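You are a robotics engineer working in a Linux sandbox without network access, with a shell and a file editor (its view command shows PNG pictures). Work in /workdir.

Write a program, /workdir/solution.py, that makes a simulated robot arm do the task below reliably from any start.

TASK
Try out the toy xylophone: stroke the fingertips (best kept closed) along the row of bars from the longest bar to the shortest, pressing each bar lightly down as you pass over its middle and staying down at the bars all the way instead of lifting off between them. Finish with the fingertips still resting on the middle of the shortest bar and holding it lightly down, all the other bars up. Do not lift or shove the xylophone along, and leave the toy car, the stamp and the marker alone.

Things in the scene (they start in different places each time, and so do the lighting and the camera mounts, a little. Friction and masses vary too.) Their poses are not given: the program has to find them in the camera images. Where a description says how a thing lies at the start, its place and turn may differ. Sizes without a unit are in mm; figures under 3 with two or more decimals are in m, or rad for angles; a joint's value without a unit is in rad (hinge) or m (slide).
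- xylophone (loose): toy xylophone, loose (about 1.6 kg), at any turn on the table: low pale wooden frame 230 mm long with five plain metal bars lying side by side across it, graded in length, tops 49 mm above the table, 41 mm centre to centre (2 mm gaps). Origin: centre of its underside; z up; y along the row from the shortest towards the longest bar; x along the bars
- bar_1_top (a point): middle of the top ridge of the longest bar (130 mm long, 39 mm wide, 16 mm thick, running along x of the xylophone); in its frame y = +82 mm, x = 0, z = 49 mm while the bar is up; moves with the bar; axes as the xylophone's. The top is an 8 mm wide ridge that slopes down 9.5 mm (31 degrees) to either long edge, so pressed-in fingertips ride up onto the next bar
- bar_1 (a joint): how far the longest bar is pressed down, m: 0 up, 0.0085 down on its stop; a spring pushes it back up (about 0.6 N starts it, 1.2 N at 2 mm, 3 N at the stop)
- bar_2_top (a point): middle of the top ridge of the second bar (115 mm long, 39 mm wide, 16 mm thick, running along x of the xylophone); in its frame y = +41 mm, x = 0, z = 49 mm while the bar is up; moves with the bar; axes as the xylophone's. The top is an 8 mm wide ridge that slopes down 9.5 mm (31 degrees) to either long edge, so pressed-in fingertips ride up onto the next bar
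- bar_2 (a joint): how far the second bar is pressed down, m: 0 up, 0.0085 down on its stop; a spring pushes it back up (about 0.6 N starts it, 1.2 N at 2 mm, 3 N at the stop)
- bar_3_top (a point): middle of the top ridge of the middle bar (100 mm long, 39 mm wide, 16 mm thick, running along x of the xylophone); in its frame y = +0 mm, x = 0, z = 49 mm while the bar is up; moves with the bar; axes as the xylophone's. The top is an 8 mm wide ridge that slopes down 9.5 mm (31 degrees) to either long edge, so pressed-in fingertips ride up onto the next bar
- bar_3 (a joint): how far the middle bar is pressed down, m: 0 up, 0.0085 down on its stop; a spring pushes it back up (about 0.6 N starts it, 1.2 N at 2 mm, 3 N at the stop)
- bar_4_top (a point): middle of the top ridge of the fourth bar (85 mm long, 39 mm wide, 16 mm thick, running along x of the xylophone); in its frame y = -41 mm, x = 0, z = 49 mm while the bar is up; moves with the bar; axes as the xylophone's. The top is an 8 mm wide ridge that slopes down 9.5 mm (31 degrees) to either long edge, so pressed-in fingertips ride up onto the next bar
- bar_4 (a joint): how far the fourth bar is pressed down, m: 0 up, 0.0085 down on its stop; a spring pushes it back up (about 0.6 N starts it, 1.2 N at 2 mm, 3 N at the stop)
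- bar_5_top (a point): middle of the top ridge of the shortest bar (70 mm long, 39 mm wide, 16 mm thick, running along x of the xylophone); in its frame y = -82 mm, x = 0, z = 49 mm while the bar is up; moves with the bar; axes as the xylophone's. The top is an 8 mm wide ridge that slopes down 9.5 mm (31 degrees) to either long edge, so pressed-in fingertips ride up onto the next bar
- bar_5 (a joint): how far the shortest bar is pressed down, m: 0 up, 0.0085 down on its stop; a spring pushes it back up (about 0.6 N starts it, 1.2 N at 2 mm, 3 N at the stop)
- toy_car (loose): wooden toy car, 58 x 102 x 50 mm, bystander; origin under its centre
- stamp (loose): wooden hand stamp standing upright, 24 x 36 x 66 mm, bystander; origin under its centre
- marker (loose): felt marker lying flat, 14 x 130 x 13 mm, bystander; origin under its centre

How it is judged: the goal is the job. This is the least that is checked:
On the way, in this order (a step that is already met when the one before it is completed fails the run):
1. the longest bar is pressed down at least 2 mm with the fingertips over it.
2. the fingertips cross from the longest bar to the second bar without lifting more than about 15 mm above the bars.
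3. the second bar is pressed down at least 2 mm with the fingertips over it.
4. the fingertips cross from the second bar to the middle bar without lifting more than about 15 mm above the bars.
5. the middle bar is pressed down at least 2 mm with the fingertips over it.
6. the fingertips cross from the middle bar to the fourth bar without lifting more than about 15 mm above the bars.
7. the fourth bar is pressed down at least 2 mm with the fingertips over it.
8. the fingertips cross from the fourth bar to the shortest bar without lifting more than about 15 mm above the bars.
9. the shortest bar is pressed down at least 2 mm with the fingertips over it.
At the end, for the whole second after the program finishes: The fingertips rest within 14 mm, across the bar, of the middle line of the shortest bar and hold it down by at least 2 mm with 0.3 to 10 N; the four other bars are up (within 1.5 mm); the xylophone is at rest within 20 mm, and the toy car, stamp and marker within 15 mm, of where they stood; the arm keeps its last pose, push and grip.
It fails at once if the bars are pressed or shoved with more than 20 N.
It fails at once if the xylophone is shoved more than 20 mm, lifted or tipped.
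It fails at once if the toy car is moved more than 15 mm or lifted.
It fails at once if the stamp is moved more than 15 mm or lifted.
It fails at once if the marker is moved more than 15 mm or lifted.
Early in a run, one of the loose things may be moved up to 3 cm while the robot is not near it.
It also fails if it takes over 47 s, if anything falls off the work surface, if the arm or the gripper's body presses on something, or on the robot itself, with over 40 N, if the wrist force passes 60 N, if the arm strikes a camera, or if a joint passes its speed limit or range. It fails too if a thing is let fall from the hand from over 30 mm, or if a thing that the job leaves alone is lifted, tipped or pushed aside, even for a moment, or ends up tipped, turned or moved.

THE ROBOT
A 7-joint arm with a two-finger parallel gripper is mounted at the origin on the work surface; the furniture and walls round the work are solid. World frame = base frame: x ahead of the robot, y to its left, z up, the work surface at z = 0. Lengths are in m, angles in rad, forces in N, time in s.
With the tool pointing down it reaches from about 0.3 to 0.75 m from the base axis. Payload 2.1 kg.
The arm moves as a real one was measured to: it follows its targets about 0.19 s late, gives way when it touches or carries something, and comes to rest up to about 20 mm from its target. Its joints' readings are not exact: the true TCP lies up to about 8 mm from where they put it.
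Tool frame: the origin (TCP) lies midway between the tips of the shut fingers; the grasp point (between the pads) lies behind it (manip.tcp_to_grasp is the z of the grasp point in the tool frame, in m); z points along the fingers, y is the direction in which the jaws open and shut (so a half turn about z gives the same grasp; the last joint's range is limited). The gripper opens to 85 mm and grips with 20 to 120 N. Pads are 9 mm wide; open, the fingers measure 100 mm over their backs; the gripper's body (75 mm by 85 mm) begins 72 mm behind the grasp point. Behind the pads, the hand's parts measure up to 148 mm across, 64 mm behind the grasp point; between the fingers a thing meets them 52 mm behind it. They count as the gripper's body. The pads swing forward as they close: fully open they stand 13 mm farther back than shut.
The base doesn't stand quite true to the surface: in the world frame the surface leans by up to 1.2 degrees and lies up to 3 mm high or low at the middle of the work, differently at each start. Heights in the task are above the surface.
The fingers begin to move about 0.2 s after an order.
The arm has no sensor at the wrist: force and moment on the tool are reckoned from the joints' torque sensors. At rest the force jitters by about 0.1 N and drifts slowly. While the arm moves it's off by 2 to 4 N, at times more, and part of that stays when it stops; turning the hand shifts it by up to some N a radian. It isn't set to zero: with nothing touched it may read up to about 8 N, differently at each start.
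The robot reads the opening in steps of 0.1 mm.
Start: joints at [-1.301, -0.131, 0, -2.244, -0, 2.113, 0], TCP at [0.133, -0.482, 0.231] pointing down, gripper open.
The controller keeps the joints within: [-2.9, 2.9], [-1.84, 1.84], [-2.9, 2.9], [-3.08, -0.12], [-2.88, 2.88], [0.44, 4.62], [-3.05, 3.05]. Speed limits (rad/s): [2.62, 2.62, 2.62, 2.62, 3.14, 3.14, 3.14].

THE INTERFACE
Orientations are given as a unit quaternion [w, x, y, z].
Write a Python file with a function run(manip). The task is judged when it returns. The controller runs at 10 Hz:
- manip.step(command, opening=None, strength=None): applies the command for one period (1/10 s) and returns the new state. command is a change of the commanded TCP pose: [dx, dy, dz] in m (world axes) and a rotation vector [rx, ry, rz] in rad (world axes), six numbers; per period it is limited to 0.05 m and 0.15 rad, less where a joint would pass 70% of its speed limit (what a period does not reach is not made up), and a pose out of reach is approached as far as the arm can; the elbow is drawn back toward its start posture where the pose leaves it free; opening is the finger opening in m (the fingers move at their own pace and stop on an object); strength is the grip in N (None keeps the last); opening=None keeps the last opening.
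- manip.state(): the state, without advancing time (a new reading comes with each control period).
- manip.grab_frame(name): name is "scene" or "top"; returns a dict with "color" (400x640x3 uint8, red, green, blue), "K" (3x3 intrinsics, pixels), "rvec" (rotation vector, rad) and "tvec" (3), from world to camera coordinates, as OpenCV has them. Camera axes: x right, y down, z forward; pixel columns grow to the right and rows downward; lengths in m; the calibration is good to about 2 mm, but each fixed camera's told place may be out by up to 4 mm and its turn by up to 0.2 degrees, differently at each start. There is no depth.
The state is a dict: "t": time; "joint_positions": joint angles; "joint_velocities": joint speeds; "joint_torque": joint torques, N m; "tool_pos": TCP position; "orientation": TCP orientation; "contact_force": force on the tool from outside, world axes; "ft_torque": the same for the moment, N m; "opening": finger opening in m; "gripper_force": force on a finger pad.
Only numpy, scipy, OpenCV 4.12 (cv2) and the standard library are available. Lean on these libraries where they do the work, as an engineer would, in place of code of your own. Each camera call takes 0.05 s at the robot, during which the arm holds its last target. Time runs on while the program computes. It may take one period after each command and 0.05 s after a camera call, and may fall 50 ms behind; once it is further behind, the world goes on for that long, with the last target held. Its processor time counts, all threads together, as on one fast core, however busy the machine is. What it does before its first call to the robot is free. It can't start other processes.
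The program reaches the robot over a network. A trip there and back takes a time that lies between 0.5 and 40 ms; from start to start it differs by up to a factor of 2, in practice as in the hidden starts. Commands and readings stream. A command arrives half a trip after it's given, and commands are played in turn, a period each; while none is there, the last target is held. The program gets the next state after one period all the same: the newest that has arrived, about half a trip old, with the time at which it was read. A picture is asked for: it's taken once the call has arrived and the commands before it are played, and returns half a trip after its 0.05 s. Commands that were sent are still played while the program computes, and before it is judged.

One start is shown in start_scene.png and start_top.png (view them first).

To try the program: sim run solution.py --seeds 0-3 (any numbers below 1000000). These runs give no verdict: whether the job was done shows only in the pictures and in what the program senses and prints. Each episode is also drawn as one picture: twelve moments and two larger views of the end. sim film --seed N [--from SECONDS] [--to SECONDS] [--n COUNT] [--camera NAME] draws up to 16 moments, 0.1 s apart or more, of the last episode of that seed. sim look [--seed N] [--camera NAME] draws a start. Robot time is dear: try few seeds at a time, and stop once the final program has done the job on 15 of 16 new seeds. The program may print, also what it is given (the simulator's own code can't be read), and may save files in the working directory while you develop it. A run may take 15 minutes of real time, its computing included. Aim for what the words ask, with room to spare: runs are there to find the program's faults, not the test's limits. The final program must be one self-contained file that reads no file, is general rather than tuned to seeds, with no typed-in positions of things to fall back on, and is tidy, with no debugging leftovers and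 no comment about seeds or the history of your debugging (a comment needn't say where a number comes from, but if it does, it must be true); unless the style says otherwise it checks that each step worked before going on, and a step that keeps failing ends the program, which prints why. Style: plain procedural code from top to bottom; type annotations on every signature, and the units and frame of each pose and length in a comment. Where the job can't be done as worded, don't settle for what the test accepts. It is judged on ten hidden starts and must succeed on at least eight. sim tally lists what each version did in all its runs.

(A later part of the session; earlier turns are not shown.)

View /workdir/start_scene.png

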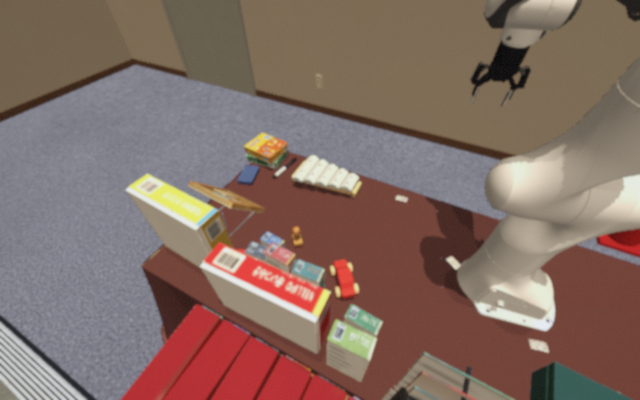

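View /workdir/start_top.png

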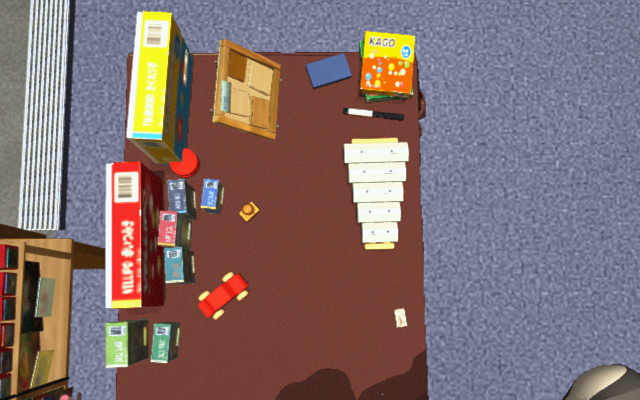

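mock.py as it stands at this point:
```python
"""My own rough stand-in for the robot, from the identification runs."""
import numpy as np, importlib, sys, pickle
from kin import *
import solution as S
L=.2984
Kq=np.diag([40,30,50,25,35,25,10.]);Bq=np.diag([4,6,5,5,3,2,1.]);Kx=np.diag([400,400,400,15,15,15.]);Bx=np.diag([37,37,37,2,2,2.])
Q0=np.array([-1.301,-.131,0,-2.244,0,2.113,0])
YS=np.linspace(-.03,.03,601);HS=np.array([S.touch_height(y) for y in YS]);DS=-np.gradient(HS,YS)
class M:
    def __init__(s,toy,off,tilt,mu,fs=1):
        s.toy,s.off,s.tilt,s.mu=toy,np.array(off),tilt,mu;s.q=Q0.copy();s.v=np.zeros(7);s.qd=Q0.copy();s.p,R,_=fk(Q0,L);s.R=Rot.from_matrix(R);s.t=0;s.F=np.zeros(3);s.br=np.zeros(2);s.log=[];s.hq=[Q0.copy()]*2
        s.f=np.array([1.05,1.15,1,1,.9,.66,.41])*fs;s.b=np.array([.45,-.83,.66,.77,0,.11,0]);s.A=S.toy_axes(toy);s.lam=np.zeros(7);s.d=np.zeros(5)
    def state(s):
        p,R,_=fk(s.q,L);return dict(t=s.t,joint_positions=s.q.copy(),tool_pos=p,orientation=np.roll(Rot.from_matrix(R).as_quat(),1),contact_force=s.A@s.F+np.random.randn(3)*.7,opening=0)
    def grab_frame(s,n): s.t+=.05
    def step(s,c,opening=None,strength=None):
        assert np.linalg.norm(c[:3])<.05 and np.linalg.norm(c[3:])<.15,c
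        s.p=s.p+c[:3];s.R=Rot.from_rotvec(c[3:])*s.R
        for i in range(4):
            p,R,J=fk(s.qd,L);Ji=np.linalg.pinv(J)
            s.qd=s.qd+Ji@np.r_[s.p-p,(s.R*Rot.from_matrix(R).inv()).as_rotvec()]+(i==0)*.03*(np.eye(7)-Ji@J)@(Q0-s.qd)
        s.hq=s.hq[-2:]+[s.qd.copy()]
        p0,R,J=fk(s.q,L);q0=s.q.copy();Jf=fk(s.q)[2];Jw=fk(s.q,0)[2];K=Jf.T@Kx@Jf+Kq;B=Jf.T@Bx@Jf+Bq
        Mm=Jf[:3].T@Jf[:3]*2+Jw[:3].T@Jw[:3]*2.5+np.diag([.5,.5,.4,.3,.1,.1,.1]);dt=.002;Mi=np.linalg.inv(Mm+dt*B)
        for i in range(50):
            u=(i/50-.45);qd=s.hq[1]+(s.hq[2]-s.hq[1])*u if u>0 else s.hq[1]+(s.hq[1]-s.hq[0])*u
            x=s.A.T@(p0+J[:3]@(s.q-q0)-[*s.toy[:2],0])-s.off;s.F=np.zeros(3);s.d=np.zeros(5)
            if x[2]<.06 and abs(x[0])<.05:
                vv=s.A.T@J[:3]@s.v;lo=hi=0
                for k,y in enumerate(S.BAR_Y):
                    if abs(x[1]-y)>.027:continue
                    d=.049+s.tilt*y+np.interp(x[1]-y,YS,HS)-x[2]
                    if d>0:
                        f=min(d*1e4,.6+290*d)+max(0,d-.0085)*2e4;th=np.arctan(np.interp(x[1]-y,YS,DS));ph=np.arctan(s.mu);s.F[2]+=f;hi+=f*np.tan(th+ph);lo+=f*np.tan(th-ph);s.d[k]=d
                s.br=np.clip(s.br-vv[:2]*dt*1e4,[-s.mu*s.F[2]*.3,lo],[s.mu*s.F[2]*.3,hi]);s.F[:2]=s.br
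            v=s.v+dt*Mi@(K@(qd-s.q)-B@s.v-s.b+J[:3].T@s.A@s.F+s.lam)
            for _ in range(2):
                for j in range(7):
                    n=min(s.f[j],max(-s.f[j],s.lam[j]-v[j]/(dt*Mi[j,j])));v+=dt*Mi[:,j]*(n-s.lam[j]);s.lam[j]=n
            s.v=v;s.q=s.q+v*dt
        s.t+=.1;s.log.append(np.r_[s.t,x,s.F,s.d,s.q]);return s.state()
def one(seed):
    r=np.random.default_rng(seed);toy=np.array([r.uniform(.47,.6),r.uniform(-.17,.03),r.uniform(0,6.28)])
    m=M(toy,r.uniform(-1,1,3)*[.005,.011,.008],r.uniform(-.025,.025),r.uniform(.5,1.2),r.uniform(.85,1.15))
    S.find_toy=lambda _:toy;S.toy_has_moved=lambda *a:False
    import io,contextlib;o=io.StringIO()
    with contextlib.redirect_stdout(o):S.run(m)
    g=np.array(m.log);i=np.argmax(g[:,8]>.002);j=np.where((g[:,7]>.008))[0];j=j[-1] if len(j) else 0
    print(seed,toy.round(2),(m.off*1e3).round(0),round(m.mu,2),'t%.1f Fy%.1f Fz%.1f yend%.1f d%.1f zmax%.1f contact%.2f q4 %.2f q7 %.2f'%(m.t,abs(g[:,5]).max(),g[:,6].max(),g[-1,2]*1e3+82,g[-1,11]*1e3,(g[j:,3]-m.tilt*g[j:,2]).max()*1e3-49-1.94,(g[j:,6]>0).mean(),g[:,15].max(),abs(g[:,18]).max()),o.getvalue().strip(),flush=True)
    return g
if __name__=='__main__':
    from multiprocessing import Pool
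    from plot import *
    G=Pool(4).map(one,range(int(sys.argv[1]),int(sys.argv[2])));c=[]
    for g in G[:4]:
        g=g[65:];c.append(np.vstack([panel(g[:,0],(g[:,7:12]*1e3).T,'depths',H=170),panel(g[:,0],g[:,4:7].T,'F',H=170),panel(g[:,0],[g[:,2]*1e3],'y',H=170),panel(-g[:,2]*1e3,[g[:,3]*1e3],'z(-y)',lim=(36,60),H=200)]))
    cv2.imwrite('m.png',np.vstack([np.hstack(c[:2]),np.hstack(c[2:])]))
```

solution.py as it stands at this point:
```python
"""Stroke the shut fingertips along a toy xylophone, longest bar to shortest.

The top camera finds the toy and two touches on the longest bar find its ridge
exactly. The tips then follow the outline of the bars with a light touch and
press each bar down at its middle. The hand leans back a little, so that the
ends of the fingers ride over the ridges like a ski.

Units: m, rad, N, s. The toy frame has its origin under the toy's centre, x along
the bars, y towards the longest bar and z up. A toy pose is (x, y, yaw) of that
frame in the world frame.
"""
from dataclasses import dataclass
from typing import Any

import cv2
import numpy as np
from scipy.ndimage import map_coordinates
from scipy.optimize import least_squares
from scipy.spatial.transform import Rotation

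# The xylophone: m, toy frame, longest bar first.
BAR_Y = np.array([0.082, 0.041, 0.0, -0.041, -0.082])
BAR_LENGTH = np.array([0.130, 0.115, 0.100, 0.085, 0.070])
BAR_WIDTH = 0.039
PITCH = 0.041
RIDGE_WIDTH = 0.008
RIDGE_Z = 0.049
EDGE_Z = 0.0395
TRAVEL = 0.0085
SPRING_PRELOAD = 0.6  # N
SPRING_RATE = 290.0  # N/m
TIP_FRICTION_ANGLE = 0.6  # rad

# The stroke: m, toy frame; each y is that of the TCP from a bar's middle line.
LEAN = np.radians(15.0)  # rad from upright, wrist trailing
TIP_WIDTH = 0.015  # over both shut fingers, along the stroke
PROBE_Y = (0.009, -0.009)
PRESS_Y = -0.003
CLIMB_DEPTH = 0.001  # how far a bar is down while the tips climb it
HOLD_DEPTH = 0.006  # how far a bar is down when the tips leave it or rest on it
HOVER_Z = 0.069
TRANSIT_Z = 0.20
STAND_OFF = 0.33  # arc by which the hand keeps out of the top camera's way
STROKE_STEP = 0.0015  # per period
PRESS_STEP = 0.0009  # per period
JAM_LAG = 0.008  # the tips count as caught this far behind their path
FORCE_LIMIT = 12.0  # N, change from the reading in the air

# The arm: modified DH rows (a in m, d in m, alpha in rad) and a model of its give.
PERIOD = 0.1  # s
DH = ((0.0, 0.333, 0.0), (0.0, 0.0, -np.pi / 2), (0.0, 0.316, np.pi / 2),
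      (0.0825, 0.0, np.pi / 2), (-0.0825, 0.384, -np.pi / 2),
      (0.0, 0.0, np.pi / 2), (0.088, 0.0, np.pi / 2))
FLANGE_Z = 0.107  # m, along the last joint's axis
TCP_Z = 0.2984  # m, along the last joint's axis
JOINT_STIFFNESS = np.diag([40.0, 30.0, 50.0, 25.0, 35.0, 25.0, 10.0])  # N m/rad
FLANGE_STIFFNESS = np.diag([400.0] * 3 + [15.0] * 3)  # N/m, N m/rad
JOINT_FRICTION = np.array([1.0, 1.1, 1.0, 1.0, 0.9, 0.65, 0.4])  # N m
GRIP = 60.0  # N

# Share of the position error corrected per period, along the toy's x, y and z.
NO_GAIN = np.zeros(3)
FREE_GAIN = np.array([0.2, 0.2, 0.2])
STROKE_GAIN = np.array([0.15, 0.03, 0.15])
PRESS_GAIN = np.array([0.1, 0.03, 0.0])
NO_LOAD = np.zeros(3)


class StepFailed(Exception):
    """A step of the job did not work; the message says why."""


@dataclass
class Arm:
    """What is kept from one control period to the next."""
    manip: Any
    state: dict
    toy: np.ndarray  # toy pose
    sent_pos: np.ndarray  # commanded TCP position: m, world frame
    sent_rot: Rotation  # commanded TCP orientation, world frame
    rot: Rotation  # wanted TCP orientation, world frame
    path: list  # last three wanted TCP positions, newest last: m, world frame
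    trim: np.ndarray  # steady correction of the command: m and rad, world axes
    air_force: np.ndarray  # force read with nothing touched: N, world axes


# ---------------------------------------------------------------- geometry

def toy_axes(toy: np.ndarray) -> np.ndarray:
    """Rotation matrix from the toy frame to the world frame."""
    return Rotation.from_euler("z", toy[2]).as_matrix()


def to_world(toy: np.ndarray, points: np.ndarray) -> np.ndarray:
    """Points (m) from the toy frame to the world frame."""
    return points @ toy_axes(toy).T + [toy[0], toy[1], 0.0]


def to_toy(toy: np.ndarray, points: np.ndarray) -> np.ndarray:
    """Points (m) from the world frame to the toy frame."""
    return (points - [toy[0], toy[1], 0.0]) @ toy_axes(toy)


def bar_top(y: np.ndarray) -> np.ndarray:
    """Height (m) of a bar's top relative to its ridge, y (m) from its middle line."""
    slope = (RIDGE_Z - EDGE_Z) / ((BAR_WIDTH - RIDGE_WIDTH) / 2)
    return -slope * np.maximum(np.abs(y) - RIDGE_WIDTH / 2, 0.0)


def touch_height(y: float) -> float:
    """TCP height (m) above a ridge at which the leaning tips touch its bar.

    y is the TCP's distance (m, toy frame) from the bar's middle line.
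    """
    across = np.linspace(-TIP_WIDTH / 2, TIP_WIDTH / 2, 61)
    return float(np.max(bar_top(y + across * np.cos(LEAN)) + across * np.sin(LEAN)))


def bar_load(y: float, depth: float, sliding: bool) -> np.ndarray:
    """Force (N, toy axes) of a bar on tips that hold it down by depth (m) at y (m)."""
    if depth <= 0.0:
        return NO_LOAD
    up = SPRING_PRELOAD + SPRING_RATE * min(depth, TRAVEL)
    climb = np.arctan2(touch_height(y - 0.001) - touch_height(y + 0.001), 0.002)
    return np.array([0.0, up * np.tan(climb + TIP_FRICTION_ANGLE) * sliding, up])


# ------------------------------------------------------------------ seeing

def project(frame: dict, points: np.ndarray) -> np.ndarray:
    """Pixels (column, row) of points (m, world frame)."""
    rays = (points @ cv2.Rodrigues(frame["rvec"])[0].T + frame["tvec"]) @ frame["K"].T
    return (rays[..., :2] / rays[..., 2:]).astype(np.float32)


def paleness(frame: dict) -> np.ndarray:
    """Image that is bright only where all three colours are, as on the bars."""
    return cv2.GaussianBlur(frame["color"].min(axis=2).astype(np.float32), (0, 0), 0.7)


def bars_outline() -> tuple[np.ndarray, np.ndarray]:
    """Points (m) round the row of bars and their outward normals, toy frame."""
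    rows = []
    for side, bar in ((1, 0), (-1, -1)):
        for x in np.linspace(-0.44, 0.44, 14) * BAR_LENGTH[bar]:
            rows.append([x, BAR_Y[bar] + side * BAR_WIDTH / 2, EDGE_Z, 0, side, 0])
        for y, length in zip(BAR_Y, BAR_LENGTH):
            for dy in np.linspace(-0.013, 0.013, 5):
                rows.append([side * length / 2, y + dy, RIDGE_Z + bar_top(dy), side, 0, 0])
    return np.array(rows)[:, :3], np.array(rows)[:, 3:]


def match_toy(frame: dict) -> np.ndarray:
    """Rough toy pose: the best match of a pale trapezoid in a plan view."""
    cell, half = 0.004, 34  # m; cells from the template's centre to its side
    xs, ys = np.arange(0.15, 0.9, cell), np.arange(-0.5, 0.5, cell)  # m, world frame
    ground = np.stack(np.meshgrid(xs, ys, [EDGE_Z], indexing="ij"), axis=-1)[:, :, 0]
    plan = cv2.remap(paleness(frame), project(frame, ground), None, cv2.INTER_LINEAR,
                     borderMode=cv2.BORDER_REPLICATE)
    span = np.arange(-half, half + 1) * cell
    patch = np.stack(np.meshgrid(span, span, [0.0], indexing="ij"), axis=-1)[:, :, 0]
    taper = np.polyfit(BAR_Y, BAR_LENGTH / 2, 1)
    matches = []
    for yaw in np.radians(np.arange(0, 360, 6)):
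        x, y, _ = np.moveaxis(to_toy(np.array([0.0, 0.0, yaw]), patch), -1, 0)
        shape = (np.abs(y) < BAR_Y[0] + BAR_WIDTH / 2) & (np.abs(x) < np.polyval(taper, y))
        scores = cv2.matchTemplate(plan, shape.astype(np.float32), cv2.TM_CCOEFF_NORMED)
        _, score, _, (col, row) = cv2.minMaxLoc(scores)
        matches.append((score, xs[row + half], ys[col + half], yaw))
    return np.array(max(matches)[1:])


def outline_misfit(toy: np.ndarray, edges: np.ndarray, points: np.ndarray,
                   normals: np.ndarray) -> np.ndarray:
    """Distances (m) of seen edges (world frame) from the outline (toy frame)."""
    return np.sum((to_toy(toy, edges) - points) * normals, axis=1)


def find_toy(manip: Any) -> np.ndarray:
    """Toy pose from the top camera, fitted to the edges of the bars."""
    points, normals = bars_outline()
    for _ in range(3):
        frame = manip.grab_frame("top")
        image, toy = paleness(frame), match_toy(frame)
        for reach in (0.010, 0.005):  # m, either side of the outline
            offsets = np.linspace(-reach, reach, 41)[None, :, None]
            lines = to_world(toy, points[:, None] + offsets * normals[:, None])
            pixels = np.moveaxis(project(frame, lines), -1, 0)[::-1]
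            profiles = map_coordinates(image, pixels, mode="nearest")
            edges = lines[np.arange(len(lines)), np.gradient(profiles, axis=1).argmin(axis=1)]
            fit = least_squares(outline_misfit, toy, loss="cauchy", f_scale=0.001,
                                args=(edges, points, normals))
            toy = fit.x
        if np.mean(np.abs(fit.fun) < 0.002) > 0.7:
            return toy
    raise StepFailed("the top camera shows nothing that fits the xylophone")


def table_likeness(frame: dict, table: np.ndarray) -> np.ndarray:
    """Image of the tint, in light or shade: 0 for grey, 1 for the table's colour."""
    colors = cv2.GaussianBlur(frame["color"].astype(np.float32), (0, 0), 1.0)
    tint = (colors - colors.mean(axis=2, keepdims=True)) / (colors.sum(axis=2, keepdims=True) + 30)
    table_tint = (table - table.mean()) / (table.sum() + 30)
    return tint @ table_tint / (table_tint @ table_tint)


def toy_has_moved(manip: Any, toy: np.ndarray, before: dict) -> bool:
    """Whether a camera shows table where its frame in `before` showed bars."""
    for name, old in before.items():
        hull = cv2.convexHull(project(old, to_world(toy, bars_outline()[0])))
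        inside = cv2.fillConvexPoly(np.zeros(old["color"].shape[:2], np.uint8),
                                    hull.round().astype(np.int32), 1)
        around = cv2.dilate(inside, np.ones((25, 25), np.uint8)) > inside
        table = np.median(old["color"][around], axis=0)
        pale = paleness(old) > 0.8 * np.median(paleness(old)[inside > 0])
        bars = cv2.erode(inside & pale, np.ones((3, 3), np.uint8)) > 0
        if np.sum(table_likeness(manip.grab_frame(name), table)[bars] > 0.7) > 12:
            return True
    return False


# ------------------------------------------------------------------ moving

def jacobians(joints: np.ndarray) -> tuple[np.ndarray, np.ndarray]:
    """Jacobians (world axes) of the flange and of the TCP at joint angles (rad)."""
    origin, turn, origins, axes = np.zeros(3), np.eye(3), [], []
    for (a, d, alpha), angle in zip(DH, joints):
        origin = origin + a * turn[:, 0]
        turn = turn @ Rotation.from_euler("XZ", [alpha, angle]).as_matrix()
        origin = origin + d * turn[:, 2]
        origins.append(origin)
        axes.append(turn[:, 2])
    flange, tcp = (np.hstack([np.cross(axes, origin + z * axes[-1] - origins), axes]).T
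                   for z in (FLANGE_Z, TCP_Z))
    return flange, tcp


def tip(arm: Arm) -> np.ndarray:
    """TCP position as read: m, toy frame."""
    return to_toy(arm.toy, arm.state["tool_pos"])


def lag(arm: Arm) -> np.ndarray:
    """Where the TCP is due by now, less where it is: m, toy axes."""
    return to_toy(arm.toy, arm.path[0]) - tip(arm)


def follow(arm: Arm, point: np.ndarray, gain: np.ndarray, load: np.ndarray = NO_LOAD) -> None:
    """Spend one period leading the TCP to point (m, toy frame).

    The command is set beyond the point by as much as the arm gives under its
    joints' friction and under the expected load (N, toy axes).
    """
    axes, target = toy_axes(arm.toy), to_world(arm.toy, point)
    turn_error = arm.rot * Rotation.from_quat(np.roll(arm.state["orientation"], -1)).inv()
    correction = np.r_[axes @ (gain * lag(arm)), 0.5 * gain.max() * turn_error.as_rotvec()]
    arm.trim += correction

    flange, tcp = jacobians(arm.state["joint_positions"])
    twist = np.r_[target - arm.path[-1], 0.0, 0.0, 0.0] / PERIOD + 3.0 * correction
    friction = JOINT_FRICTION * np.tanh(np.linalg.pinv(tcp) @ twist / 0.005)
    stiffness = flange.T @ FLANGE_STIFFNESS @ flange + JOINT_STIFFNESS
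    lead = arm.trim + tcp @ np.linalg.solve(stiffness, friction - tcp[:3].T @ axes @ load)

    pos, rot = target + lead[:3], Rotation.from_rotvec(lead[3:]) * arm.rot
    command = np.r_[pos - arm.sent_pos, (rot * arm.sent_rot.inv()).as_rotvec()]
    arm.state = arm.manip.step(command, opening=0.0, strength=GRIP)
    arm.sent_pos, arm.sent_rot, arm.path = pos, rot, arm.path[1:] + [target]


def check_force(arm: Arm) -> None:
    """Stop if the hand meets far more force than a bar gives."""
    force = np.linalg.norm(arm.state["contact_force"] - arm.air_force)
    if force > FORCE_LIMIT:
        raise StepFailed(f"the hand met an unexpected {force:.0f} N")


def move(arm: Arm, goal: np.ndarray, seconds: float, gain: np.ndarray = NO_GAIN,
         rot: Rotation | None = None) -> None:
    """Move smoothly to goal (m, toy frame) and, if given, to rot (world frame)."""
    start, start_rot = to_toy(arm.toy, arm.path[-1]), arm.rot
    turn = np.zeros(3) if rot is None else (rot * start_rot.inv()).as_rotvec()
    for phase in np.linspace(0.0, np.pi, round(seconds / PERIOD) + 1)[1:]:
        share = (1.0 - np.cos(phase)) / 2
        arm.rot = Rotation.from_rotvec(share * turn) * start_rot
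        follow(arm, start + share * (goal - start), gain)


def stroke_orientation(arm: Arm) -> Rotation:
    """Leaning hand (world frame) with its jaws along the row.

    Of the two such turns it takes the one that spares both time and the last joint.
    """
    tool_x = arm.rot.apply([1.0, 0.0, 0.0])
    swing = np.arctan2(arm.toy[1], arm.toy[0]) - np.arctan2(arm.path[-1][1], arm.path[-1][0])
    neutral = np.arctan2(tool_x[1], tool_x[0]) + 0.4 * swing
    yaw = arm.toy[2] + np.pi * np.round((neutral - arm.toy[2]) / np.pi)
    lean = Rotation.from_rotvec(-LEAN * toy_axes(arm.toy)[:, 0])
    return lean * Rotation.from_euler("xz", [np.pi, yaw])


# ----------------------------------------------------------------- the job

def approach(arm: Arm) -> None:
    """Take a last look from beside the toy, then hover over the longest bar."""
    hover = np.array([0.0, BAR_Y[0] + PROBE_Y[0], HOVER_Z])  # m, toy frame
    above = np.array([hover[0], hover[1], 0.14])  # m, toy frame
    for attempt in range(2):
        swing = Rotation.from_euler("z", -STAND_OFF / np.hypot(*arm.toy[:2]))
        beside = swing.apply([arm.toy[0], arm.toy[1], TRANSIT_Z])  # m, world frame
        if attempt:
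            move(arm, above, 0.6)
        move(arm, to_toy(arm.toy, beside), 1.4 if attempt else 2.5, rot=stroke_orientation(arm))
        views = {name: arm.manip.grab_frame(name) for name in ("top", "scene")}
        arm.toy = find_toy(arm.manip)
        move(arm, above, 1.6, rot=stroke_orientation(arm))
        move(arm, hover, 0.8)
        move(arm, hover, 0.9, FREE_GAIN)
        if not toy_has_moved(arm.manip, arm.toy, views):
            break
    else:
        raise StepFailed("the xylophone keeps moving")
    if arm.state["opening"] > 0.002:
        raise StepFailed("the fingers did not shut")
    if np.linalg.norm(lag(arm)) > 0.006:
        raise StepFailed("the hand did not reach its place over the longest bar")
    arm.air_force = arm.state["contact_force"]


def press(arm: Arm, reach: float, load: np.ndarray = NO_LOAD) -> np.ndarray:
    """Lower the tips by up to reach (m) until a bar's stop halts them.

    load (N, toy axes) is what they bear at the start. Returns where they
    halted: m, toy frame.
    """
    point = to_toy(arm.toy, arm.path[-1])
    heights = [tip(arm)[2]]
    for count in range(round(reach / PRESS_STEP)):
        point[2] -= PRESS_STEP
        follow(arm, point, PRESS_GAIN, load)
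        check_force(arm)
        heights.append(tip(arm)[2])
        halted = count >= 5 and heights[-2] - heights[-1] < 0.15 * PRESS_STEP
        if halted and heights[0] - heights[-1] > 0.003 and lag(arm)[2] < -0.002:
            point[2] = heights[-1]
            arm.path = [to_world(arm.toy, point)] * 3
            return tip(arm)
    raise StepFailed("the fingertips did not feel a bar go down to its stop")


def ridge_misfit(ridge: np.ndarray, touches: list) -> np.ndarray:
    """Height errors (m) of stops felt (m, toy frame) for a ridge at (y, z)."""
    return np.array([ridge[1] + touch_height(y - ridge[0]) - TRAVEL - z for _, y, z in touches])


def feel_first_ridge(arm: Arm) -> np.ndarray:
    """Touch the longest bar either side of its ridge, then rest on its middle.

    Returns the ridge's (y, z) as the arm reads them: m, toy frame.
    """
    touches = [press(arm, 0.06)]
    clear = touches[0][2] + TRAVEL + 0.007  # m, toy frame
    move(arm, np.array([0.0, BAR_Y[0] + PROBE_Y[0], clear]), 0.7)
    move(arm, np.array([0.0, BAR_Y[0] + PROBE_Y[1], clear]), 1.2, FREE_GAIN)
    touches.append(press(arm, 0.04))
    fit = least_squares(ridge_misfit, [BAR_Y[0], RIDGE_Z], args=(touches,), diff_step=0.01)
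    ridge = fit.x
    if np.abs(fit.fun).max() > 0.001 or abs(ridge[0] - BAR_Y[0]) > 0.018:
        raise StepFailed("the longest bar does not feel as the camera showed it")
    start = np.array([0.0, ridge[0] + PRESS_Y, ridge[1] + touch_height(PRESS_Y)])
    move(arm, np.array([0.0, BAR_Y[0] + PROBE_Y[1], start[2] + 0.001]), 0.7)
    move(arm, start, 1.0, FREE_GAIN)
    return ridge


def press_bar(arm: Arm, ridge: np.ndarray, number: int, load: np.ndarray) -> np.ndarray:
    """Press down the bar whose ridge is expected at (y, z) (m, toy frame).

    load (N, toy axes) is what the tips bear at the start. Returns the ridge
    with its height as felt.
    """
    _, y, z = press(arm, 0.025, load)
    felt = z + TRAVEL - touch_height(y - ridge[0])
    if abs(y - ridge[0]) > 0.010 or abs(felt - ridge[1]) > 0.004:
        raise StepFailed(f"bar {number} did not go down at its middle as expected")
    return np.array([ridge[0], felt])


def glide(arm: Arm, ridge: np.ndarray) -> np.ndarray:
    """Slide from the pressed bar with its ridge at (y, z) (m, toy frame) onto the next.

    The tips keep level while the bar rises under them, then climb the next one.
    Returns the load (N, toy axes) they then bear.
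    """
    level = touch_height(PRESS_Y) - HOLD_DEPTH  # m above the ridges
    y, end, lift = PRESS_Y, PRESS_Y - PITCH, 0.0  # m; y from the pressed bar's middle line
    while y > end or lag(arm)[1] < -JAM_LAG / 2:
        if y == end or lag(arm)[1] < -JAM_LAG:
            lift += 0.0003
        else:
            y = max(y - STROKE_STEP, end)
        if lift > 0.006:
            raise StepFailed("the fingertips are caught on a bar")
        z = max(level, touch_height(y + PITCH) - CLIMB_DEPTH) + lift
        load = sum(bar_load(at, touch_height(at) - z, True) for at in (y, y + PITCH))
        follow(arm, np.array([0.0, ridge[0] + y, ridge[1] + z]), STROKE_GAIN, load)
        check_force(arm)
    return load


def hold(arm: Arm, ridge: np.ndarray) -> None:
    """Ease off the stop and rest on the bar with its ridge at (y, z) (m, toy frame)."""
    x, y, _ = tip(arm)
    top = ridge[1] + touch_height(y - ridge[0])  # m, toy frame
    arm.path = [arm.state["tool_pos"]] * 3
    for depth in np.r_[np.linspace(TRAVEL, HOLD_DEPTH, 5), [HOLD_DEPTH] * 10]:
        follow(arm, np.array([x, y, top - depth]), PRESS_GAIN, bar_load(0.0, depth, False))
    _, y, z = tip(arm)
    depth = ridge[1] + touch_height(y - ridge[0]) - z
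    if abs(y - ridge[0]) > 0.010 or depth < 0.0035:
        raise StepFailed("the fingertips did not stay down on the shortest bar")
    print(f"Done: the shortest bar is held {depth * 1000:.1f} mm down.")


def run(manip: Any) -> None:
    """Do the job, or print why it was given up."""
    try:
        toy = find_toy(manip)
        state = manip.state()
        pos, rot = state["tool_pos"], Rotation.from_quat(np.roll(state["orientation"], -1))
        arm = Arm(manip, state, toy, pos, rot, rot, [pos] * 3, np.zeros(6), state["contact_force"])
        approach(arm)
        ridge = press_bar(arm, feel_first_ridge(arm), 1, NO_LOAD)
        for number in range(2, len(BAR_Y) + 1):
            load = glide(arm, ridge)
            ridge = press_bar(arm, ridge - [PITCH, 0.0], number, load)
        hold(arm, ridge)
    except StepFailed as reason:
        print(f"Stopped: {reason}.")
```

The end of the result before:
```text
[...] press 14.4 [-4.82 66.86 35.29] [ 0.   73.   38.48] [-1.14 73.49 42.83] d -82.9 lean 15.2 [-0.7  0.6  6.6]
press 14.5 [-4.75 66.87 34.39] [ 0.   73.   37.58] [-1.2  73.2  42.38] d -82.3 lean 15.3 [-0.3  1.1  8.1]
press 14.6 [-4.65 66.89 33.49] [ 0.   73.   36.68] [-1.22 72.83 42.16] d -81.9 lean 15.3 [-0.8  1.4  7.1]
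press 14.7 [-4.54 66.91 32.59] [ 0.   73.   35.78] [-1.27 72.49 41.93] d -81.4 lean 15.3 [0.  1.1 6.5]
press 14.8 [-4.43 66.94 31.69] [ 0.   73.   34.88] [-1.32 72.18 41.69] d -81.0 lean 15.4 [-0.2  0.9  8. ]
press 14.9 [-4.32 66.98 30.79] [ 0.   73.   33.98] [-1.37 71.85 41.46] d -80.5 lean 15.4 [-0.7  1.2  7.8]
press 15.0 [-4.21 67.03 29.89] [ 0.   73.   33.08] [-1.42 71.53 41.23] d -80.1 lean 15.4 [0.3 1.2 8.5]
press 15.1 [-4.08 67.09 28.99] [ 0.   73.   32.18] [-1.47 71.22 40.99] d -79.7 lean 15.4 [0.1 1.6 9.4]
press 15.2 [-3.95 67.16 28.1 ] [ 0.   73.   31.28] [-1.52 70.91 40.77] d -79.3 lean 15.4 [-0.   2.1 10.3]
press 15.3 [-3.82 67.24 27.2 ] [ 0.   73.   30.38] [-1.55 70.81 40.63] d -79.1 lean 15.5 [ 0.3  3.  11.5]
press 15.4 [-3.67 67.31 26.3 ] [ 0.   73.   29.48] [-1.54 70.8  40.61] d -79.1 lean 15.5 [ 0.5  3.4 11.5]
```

```bash
cd /workdir; python3 - <<'E'
s=open('solution.py').read()
def rep(a,b):
    global s
    assert s.count(a)==1,a
    s=s.replace(a,b)
rep('''exactly. The tips then follow the outline of the bars with a light touch and
press each bar down at its middle. The hand leans back a little, so that the
ends of the fingers ride over the ridges like a ski.''','''exactly. The tips then run along the row below the level of the ridges and sink
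at each bar's middle until they feel its stop, which gives the height for the
next. The hand leans back a little, so that the ends of the fingers ride over the
ridges like a ski and do not shove the toy.''')
rep('''TRAVEL = 0.0085
''','''FLANK_SLOPE = (RIDGE_Z - EDGE_Z) / ((BAR_WIDTH - RIDGE_WIDTH) / 2)
TRAVEL = 0.0085
''')
rep('''    slope = (RIDGE_Z - EDGE_Z) / ((BAR_WIDTH - RIDGE_WIDTH) / 2)
    return -slope *''','''    return -FLANK_SLOPE *''')
rep('TIP_FRICTION_ANGLE = 0.6','TIP_FRICTION_ANGLE = 0.55')
rep('''PROBE_Y = (0.009, -0.009)
PRESS_Y = -0.003
CLIMB_DEPTH = 0.001  # how far a bar is down while the tips climb it
HOLD_DEPTH = 0.006  # how far a bar is down when the tips leave it or rest on it
HOVER_Z = 0.069
''','''PROBE_Y = (0.010, -0.006)
PRESS_Y = -0.003
# Way onto a bar, as TCP heights above its ridge: the fingers' front edge clears the ridge.
GLIDE_Y = (PRESS_Y, 0.003, 0.014, 0.023, PRESS_Y + PITCH)
GLIDE_Z = (-0.003, -0.0008, -0.0008, -0.004, -0.0045)
HOLD_DEPTH = 0.0065  # how far the shortest bar is down at the end
HOVER_Z = 0.069
ARRIVAL_Z = 0.12
''')
rep('STROKE_STEP = 0.0015','STROKE_STEP = 0.0014')
rep('above = np.array([hover[0], hover[1], 0.14])','above = np.array([hover[0], hover[1], ARRIVAL_Z])')
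rep('''        move(arm, hover, 0.8)
        move(arm, hover, 0.9, FREE_GAIN)
''','''        move(arm, hover, 1.5, FREE_GAIN)
        move(arm, hover, 0.5, FREE_GAIN)
''')
a=s.index('def press(arm'); b=s.index('def ridge_misfit')
s=s[:a]+'''def press(arm: Arm, least: float, most: float, load: np.ndarray = NO_LOAD) -> np.ndarray:
    """Lower the tips by between least and most (m), until a bar's stop halts them.

    load (N, toy axes) is what they bear at the start. Returns where they
    halted: m, toy frame.
    """
    point, start = to_toy(arm.toy, arm.path[-1]), tip(arm)
    for _ in range(round(most / PRESS_STEP)):
        before = tip(arm)
        point[2] -= PRESS_STEP
        follow(arm, point, PRESS_GAIN, load)
        check_force(arm)
        _, slid, sank = before - tip(arm)
        halted = sank - FLANK_SLOPE * min(abs(slid), 0.0004) < 0.15 * PRESS_STEP
        if halted and start[2] - tip(arm)[2] > least and lag(arm)[2] < -0.0025:
            point[2] = tip(arm)[2]
            arm.path = [to_world(arm.toy, point)] * 3
            return tip(arm)
    raise StepFailed("the fingertips did not feel a bar go down to its stop")


'''+s[b:]
a=s.index('def feel_first_ridge'); b=s.index('def hold(')
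s=s[:a]+'''def hop(arm: Arm, y: float, z: float) -> None:
    """Rise off a pressed bar to height z, then go along the row to y (m, toy frame)."""
    move(arm, np.array([0.0, tip(arm)[1], z]), 0.7)
    move(arm, np.array([0.0, y, z]), 1.1, FREE_GAIN)


def feel_first_ridge(arm: Arm) -> np.ndarray:
    """Touch the longest bar either side of its ridge.

    Returns the ridge's (y, z) as the arm reads them: m, toy frame.
    """
    ridge = np.array([BAR_Y[0], RIDGE_Z])
    for attempt in range(2):
        if attempt:
            hop(arm, ridge[0] + PROBE_Y[0], ridge[1] + 0.005)
        outer = press(arm, 0.005, 0.06)
        hop(arm, ridge[0] + PROBE_Y[1], outer[2] + TRAVEL + 0.007)
        inner = press(arm, 0.005, 0.04)
        fit = least_squares(ridge_misfit, ridge, args=([outer, inner],), diff_step=0.01)
        shift, ridge = fit.x[0] - ridge[0], fit.x
        if np.abs(fit.fun).max() < 0.001 and abs(shift) < 0.013:
            return ridge
    raise StepFailed("the longest bar does not feel as the camera showed it")


def press_bar(arm: Arm, ridge: np.ndarray, number: int, load: np.ndarray) -> np.ndarray:
    """Press down the bar whose ridge is expected at (y, z) (m, toy frame).

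    load (N, toy axes) is what the tips bear at the start. Returns the ridge
    with its height as felt.
    """
    to_stop = tip(arm)[2] - (ridge[1] + touch_height(PRESS_Y) - TRAVEL)  # m
    _, y, z = press(arm, to_stop - 0.003, to_stop + 0.016, load)
    felt = z + TRAVEL - touch_height(y - ridge[0])
    if abs(y - ridge[0]) > 0.010 or abs(felt - ridge[1]) > 0.004:
        raise StepFailed(f"bar {number} did not go down at its middle as expected")
    return np.array([ridge[0], felt])


def glide(arm: Arm, ridge: np.ndarray) -> np.ndarray:
    """Slide off the pressed bar onto the next, whose ridge is at (y, z) (m, toy frame).

    Caught tips wait and rise a little rather than shove the toy. Returns the
    load (N, toy axes) they bear on arriving.
    """
    y, lift = GLIDE_Y[-1], 0.0  # m; y from the next bar's middle line
    while y > PRESS_Y:
        if lag(arm)[1] < -JAM_LAG:
            lift += 0.0003
        else:
            y = max(y - STROKE_STEP, PRESS_Y)
        if lift > 0.006:
            raise StepFailed("the fingertips are caught on a bar")
        z = np.interp(y, GLIDE_Y, GLIDE_Z) + lift
        load = sum(bar_load(at, touch_height(at) - z, True) for at in (y, y - PITCH))
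        follow(arm, np.array([0.0, ridge[0] + y, ridge[1] + z]), STROKE_GAIN, load)
        check_force(arm)
    return load


'''+s[b:]
rep('''        ridge = press_bar(arm, feel_first_ridge(arm), 1, NO_LOAD)
        for number in range(2, len(BAR_Y) + 1):
            load = glide(arm, ridge)
            ridge = press_bar(arm, ridge - [PITCH, 0.0], number, load)
''','''        ridge = feel_first_ridge(arm)  # (y, z): m, toy frame
        hop(arm, ridge[0] + PRESS_Y, ridge[1] + touch_height(PRESS_Y) + 0.001)
        ridge = press_bar(arm, ridge, 1, NO_LOAD)
        for number in range(2, len(BAR_Y) + 1):
            ridge = ridge - [PITCH, 0.0]
            load = glide(arm, ridge)
            ridge = press_bar(arm, ridge, number, load)
''')
open('solution.py','w').write(s)
E
sed -i 's/r.uniform(.5,1.2)/r.uniform(.35,1.1)/; s/\[.005,.011,.008\]/[.005,.016,.010]/' mock.py
export OMP_NUM_THREADS=1; python3 mock.py 0 32 | cut -c1-165
cat > nud.py <<'E'
# nudge check on logged frames: pretend the toy stood elsewhere in the earlier views
import pickle,glob,numpy as np,cv2,solution as S
class M:
    def __init__(s,d): s.d=d
    def grab_frame(s,n): return s.d[n]
for p in sorted(glob.glob('data/x_0*')):
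    toy,log,fr,R,air=pickle.load(open(p,'rb')); old=dict(fr[1:3]); m=M(dict(fr[4:6])); out=[S.toy_has_moved(m,toy,old)]
    for d in(.005,.01,.02,.03):
        n=0
        for a in np.arange(8)*np.pi/4:
            t2=toy+[d*np.cos(a),d*np.sin(a),0];o2={}
            for k,f in old.items():
                u=S.project(f,S.to_world(t2,np.array([0,0,.045])))-S.project(f,S.to_world(toy,np.array([0,0,.045])))
                o2[k]=dict(f,color=cv2.warpAffine(f['color'],np.c_[np.eye(2),u],(640,400)))
            n+=S.toy_has_moved(m,t2,o2)
        out.append(n)
    print(p,out)
E
python3 nud.py
```

View /workdir/m.png

```text
0 [ 0.55 -0.12  0.26] [-5. 10.  8.] 0.9 t35.0 Fy4.9 Fz6.4 yend-2.2 d7.3 zmax-1.8 contact0.75 q4 -2.13 q7 0.81 Done: the shortest bar is held 7.1 mm down.
4 [ 0.59 -0.07  6.13] [-4.  3. -2.] 0.48 t37.0 Fy2.3 Fz6.2 yend-3.8 d6.8 zmax-2.2 contact0.76 q4 -1.88 q7 0.67 Done: the shortest bar is held 6.7 mm down.
2 [ 0.5  -0.11  5.11] [-4.  3.  5.] 0.39 t35.0 Fy1.7 Fz6.0 yend-1.6 d6.3 zmax-3.0 contact0.81 q4 -1.72 q7 1.31 Done: the shortest bar is held 6.2 mm down.
6 [ 0.54 -0.1   2.32] [-1. 16.  3.] 0.6 t43.9 Fy3.7 Fz6.0 yend-2.6 d7.5 zmax-1.6 contact0.75 q4 -2.12 q7 0.51 Done: the shortest bar is held 7.4 mm down.
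1 [0.54 0.02 0.91] [ 4. -6. -2.] 0.66 t35.5 Fy4.1 Fz8.7 yend-2.4 d6.0 zmax-1.6 contact0.72 q4 -2.12 q7 2.29 Done: the shortest bar is held 5.9 mm down.
3 [ 0.48 -0.12  5.03] [  1. -13.  -1.] 0.47 t36.5 Fy2.5 Fz5.6 yend-1.0 d6.3 zmax-2.9 contact0.80 q4 -1.79 q7 1.34 Done: the shortest bar is held 6.1 mm down.
5 [ 0.57 -0.01  3.24] [ -2. -14.  -2.] 0.38 t44.0 Fy2.2 Fz5.8 yend-3.9 d6.7 zmax-2.8 contact0.80 q4 -1.81 q7 0.75 Done: the shortest bar is held 6.6 mm down.
12 [0.5  0.02 1.19] [-3. -5. -5.] 0.44 t10.8 Fy7.9 Fz15.9 yend180.3 d0.0 zmax-16.2 contact1.00 q4 -2.24 q7 1.75 Stopped: the hand met an unexpected 18 N.
7 [0.55 0.01 4.87] [-3. -6.  7.] 0.97 t36.0 Fy4.5 Fz6.0 yend-0.9 d7.1 zmax-2.0 contact0.90 q4 -1.42 q7 1.61 Done: the shortest bar is held 7.0 mm down.
8 [0.51 0.03 2.  ] [ 3. 12. -2.] 0.63 t35.3 Fy5.9 Fz9.1 yend-2.6 d6.3 zmax-3.0 contact0.77 q4 -2.24 q7 1.16 Done: the shortest bar is held 6.1 mm down.
10 [ 0.59 -0.13  5.2 ] [-4.  0. -7.] 0.98 t37.1 Fy4.1 Fz5.4 yend-1.7 d6.2 zmax-2.5 contact0.81 q4 -1.25 q7 1.17 Done: the shortest bar is held 6.1 mm down.
13 [0.58 0.   5.09] [ -2. -14.   9.] 0.35 t44.4 Fy1.4 Fz5.4 yend-2.2 d5.8 zmax-3.0 contact0.77 q4 -1.26 q7 1.43 Done: the shortest bar is held 5.6 mm down.
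14 [ 0.58 -0.1   4.41] [4. 5. 1.] 0.89 t35.9 Fy4.3 Fz5.7 yend-2.0 d6.6 zmax-2.5 contact0.79 q4 -1.17 q7 1.76 Done: the shortest bar is held 6.4 mm down.
9 [ 0.58 -0.11  3.79] [3. 7. 8.] 1.04 t35.2 Fy4.4 Fz6.0 yend-1.5 d6.6 zmax-2.4 contact0.78 q4 -1.37 q7 1.31 Done: the shortest bar is held 6.5 mm down.
11 [ 0.49 -0.07  3.78] [ -5. -11.   9.] 0.45 t35.0 Fy2.5 Fz6.5 yend-2.4 d7.1 zmax-3.2 contact0.84 q4 -1.91 q7 1.43 Done: the shortest bar is held 7.0 mm down.
18 [ 0.52 -0.03  1.76] [-4. 15.  1.] 0.78 t29.9 Fy7.2 Fz8.9 yend122.0 d0.0 zmax-2.6 contact0.68 q4 -2.24 q7 1.04 Stopped: the hand met an unexpected 12 N.
20 [ 0.51 -0.08  0.76] [ 0. -3. -9.] 1.09 t11.9 Fy6.4 Fz12.0 yend175.1 d0.0 zmax-12.6 contact1.00 q4 -2.24 q7 2.19 Stopped: the hand met an unexpected 15 N.
15 [ 0.56 -0.01  2.16] [-5.  2. -7.] 0.61 t35.9 Fy3.8 Fz6.5 yend-2.6 d6.8 zmax-2.6 contact0.74 q4 -2.16 q7 0.92 Done: the shortest bar is held 6.7 mm down.
16 [ 0.54 -0.08  0.59] [ -2.   4. -10.] 0.99 t36.7 Fy6.6 Fz7.8 yend-1.6 d6.5 zmax-0.6 contact0.73 q4 -2.16 q7 1.23 Done: the shortest bar is held 6.4 mm down.
19 [0.52 0.02 1.72] [-4. -6.  4.] 0.75 t20.8 Fy7.2 Fz11.0 yend120.5 d0.0 zmax-2.2 contact0.69 q4 -2.24 q7 1.46 Stopped: the hand met an unexpected 14 N.
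21 [ 0.57 -0.05  4.46] [-4.  4. 10.] 0.43 t35.1 Fy2.2 Fz6.2 yend-2.0 d6.9 zmax-3.0 contact0.80 q4 -1.28 q7 1.80 Done: the shortest bar is held 6.7 mm down.
22 [ 0.52 -0.13  0.56] [ 2. -1. 10.] 0.98 t35.4 Fy7.4 Fz7.0 yend-1.5 d6.8 zmax-0.5 contact0.68 q4 -2.22 q7 1.32 Done: the shortest bar is held 6.6 mm down.
17 [ 0.58 -0.14  3.5 ] [-1. -9. -2.] 0.81 t37.0 Fy3.6 Fz5.8 yend-0.6 d7.2 zmax-2.9 contact0.80 q4 -1.52 q7 1.12 Done: the shortest bar is held 7.0 mm down.
24 [ 0.51 -0.09  3.61] [0. 2. 1.] 0.41 t35.7 Fy2.4 Fz6.3 yend-1.8 d6.5 zmax-2.7 contact0.78 q4 -1.85 q7 1.27 Done: the shortest bar is held 6.3 mm down.
25 [ 0.49 -0.17  1.36] [ -1. -16.  -6.] 0.94 t14.6 Fy7.7 Fz8.3 yend177.7 d0.0 zmax-14.5 contact1.00 q4 -2.24 q7 1.19 Stopped: the hand met an unexpected 13 N.
23 [ 0.56 -0.04  0.81] [-4.  5.  7.] 0.51 t35.1 Fy3.6 Fz9.2 yend-2.1 d6.7 zmax-2.3 contact0.78 q4 -2.07 q7 2.60 Done: the shortest bar is held 6.6 mm down.
26 [ 0.53 -0.12  0.42] [ 2. 10.  1.] 0.48 t35.8 Fy3.1 Fz5.8 yend-3.7 d7.0 zmax-2.1 contact0.78 q4 -2.19 q7 1.10 Done: the shortest bar is held 7.0 mm down.
28 [0.58 0.01 4.81] [ -5. -14.  -3.] 1.06 t35.6 Fy3.3 Fz5.5 yend98.0 d0.0 zmax4.8 contact0.64 q4 -1.21 q7 1.63 Stopped: the fingertips did not feel a bar go down to 
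30 [ 0.5  -0.08  0.58] [1. 9. 7.] 0.43 t34.8 Fy3.5 Fz6.3 yend-2.3 d7.2 zmax-2.6 contact0.81 q4 -2.24 q7 1.29 Done: the shortest bar is held 7.1 mm down.
29 [ 0.48 -0.07  3.26] [ -2. -12. -10.] 0.64 t36.3 Fy3.3 Fz7.9 yend-2.2 d6.4 zmax-3.1 contact0.82 q4 -2.14 q7 1.05 Done: the shortest bar is held 6.2 mm down.
27 [ 0.56 -0.11  0.76] [-2. 14.  6.] 0.5 t43.2 Fy2.9 Fz7.2 yend-5.0 d6.0 zmax-3.3 contact0.83 q4 -2.15 q7 2.97 Done: the shortest bar is held 5.9 mm down.
31 [ 0.59 -0.16  4.22] [-0.  6. -9.] 0.48 t37.1 Fy2.7 Fz5.4 yend-2.8 d7.2 zmax-3.1 contact0.82 q4 -1.00 q7 1.80 Done: the shortest bar is held 7.1 mm down.
data/x_0.501_0.66.pkl [False, 0, 6, 8, 8]
data/x_0.519_2.27.pkl [False, 0, 6, 8, 8]
data/x_0.539_-0.04.pkl [False, 0, 7, 8, 8]
data/x_0.596_3.03.pkl [False, 0, 6, 7, 7]
```

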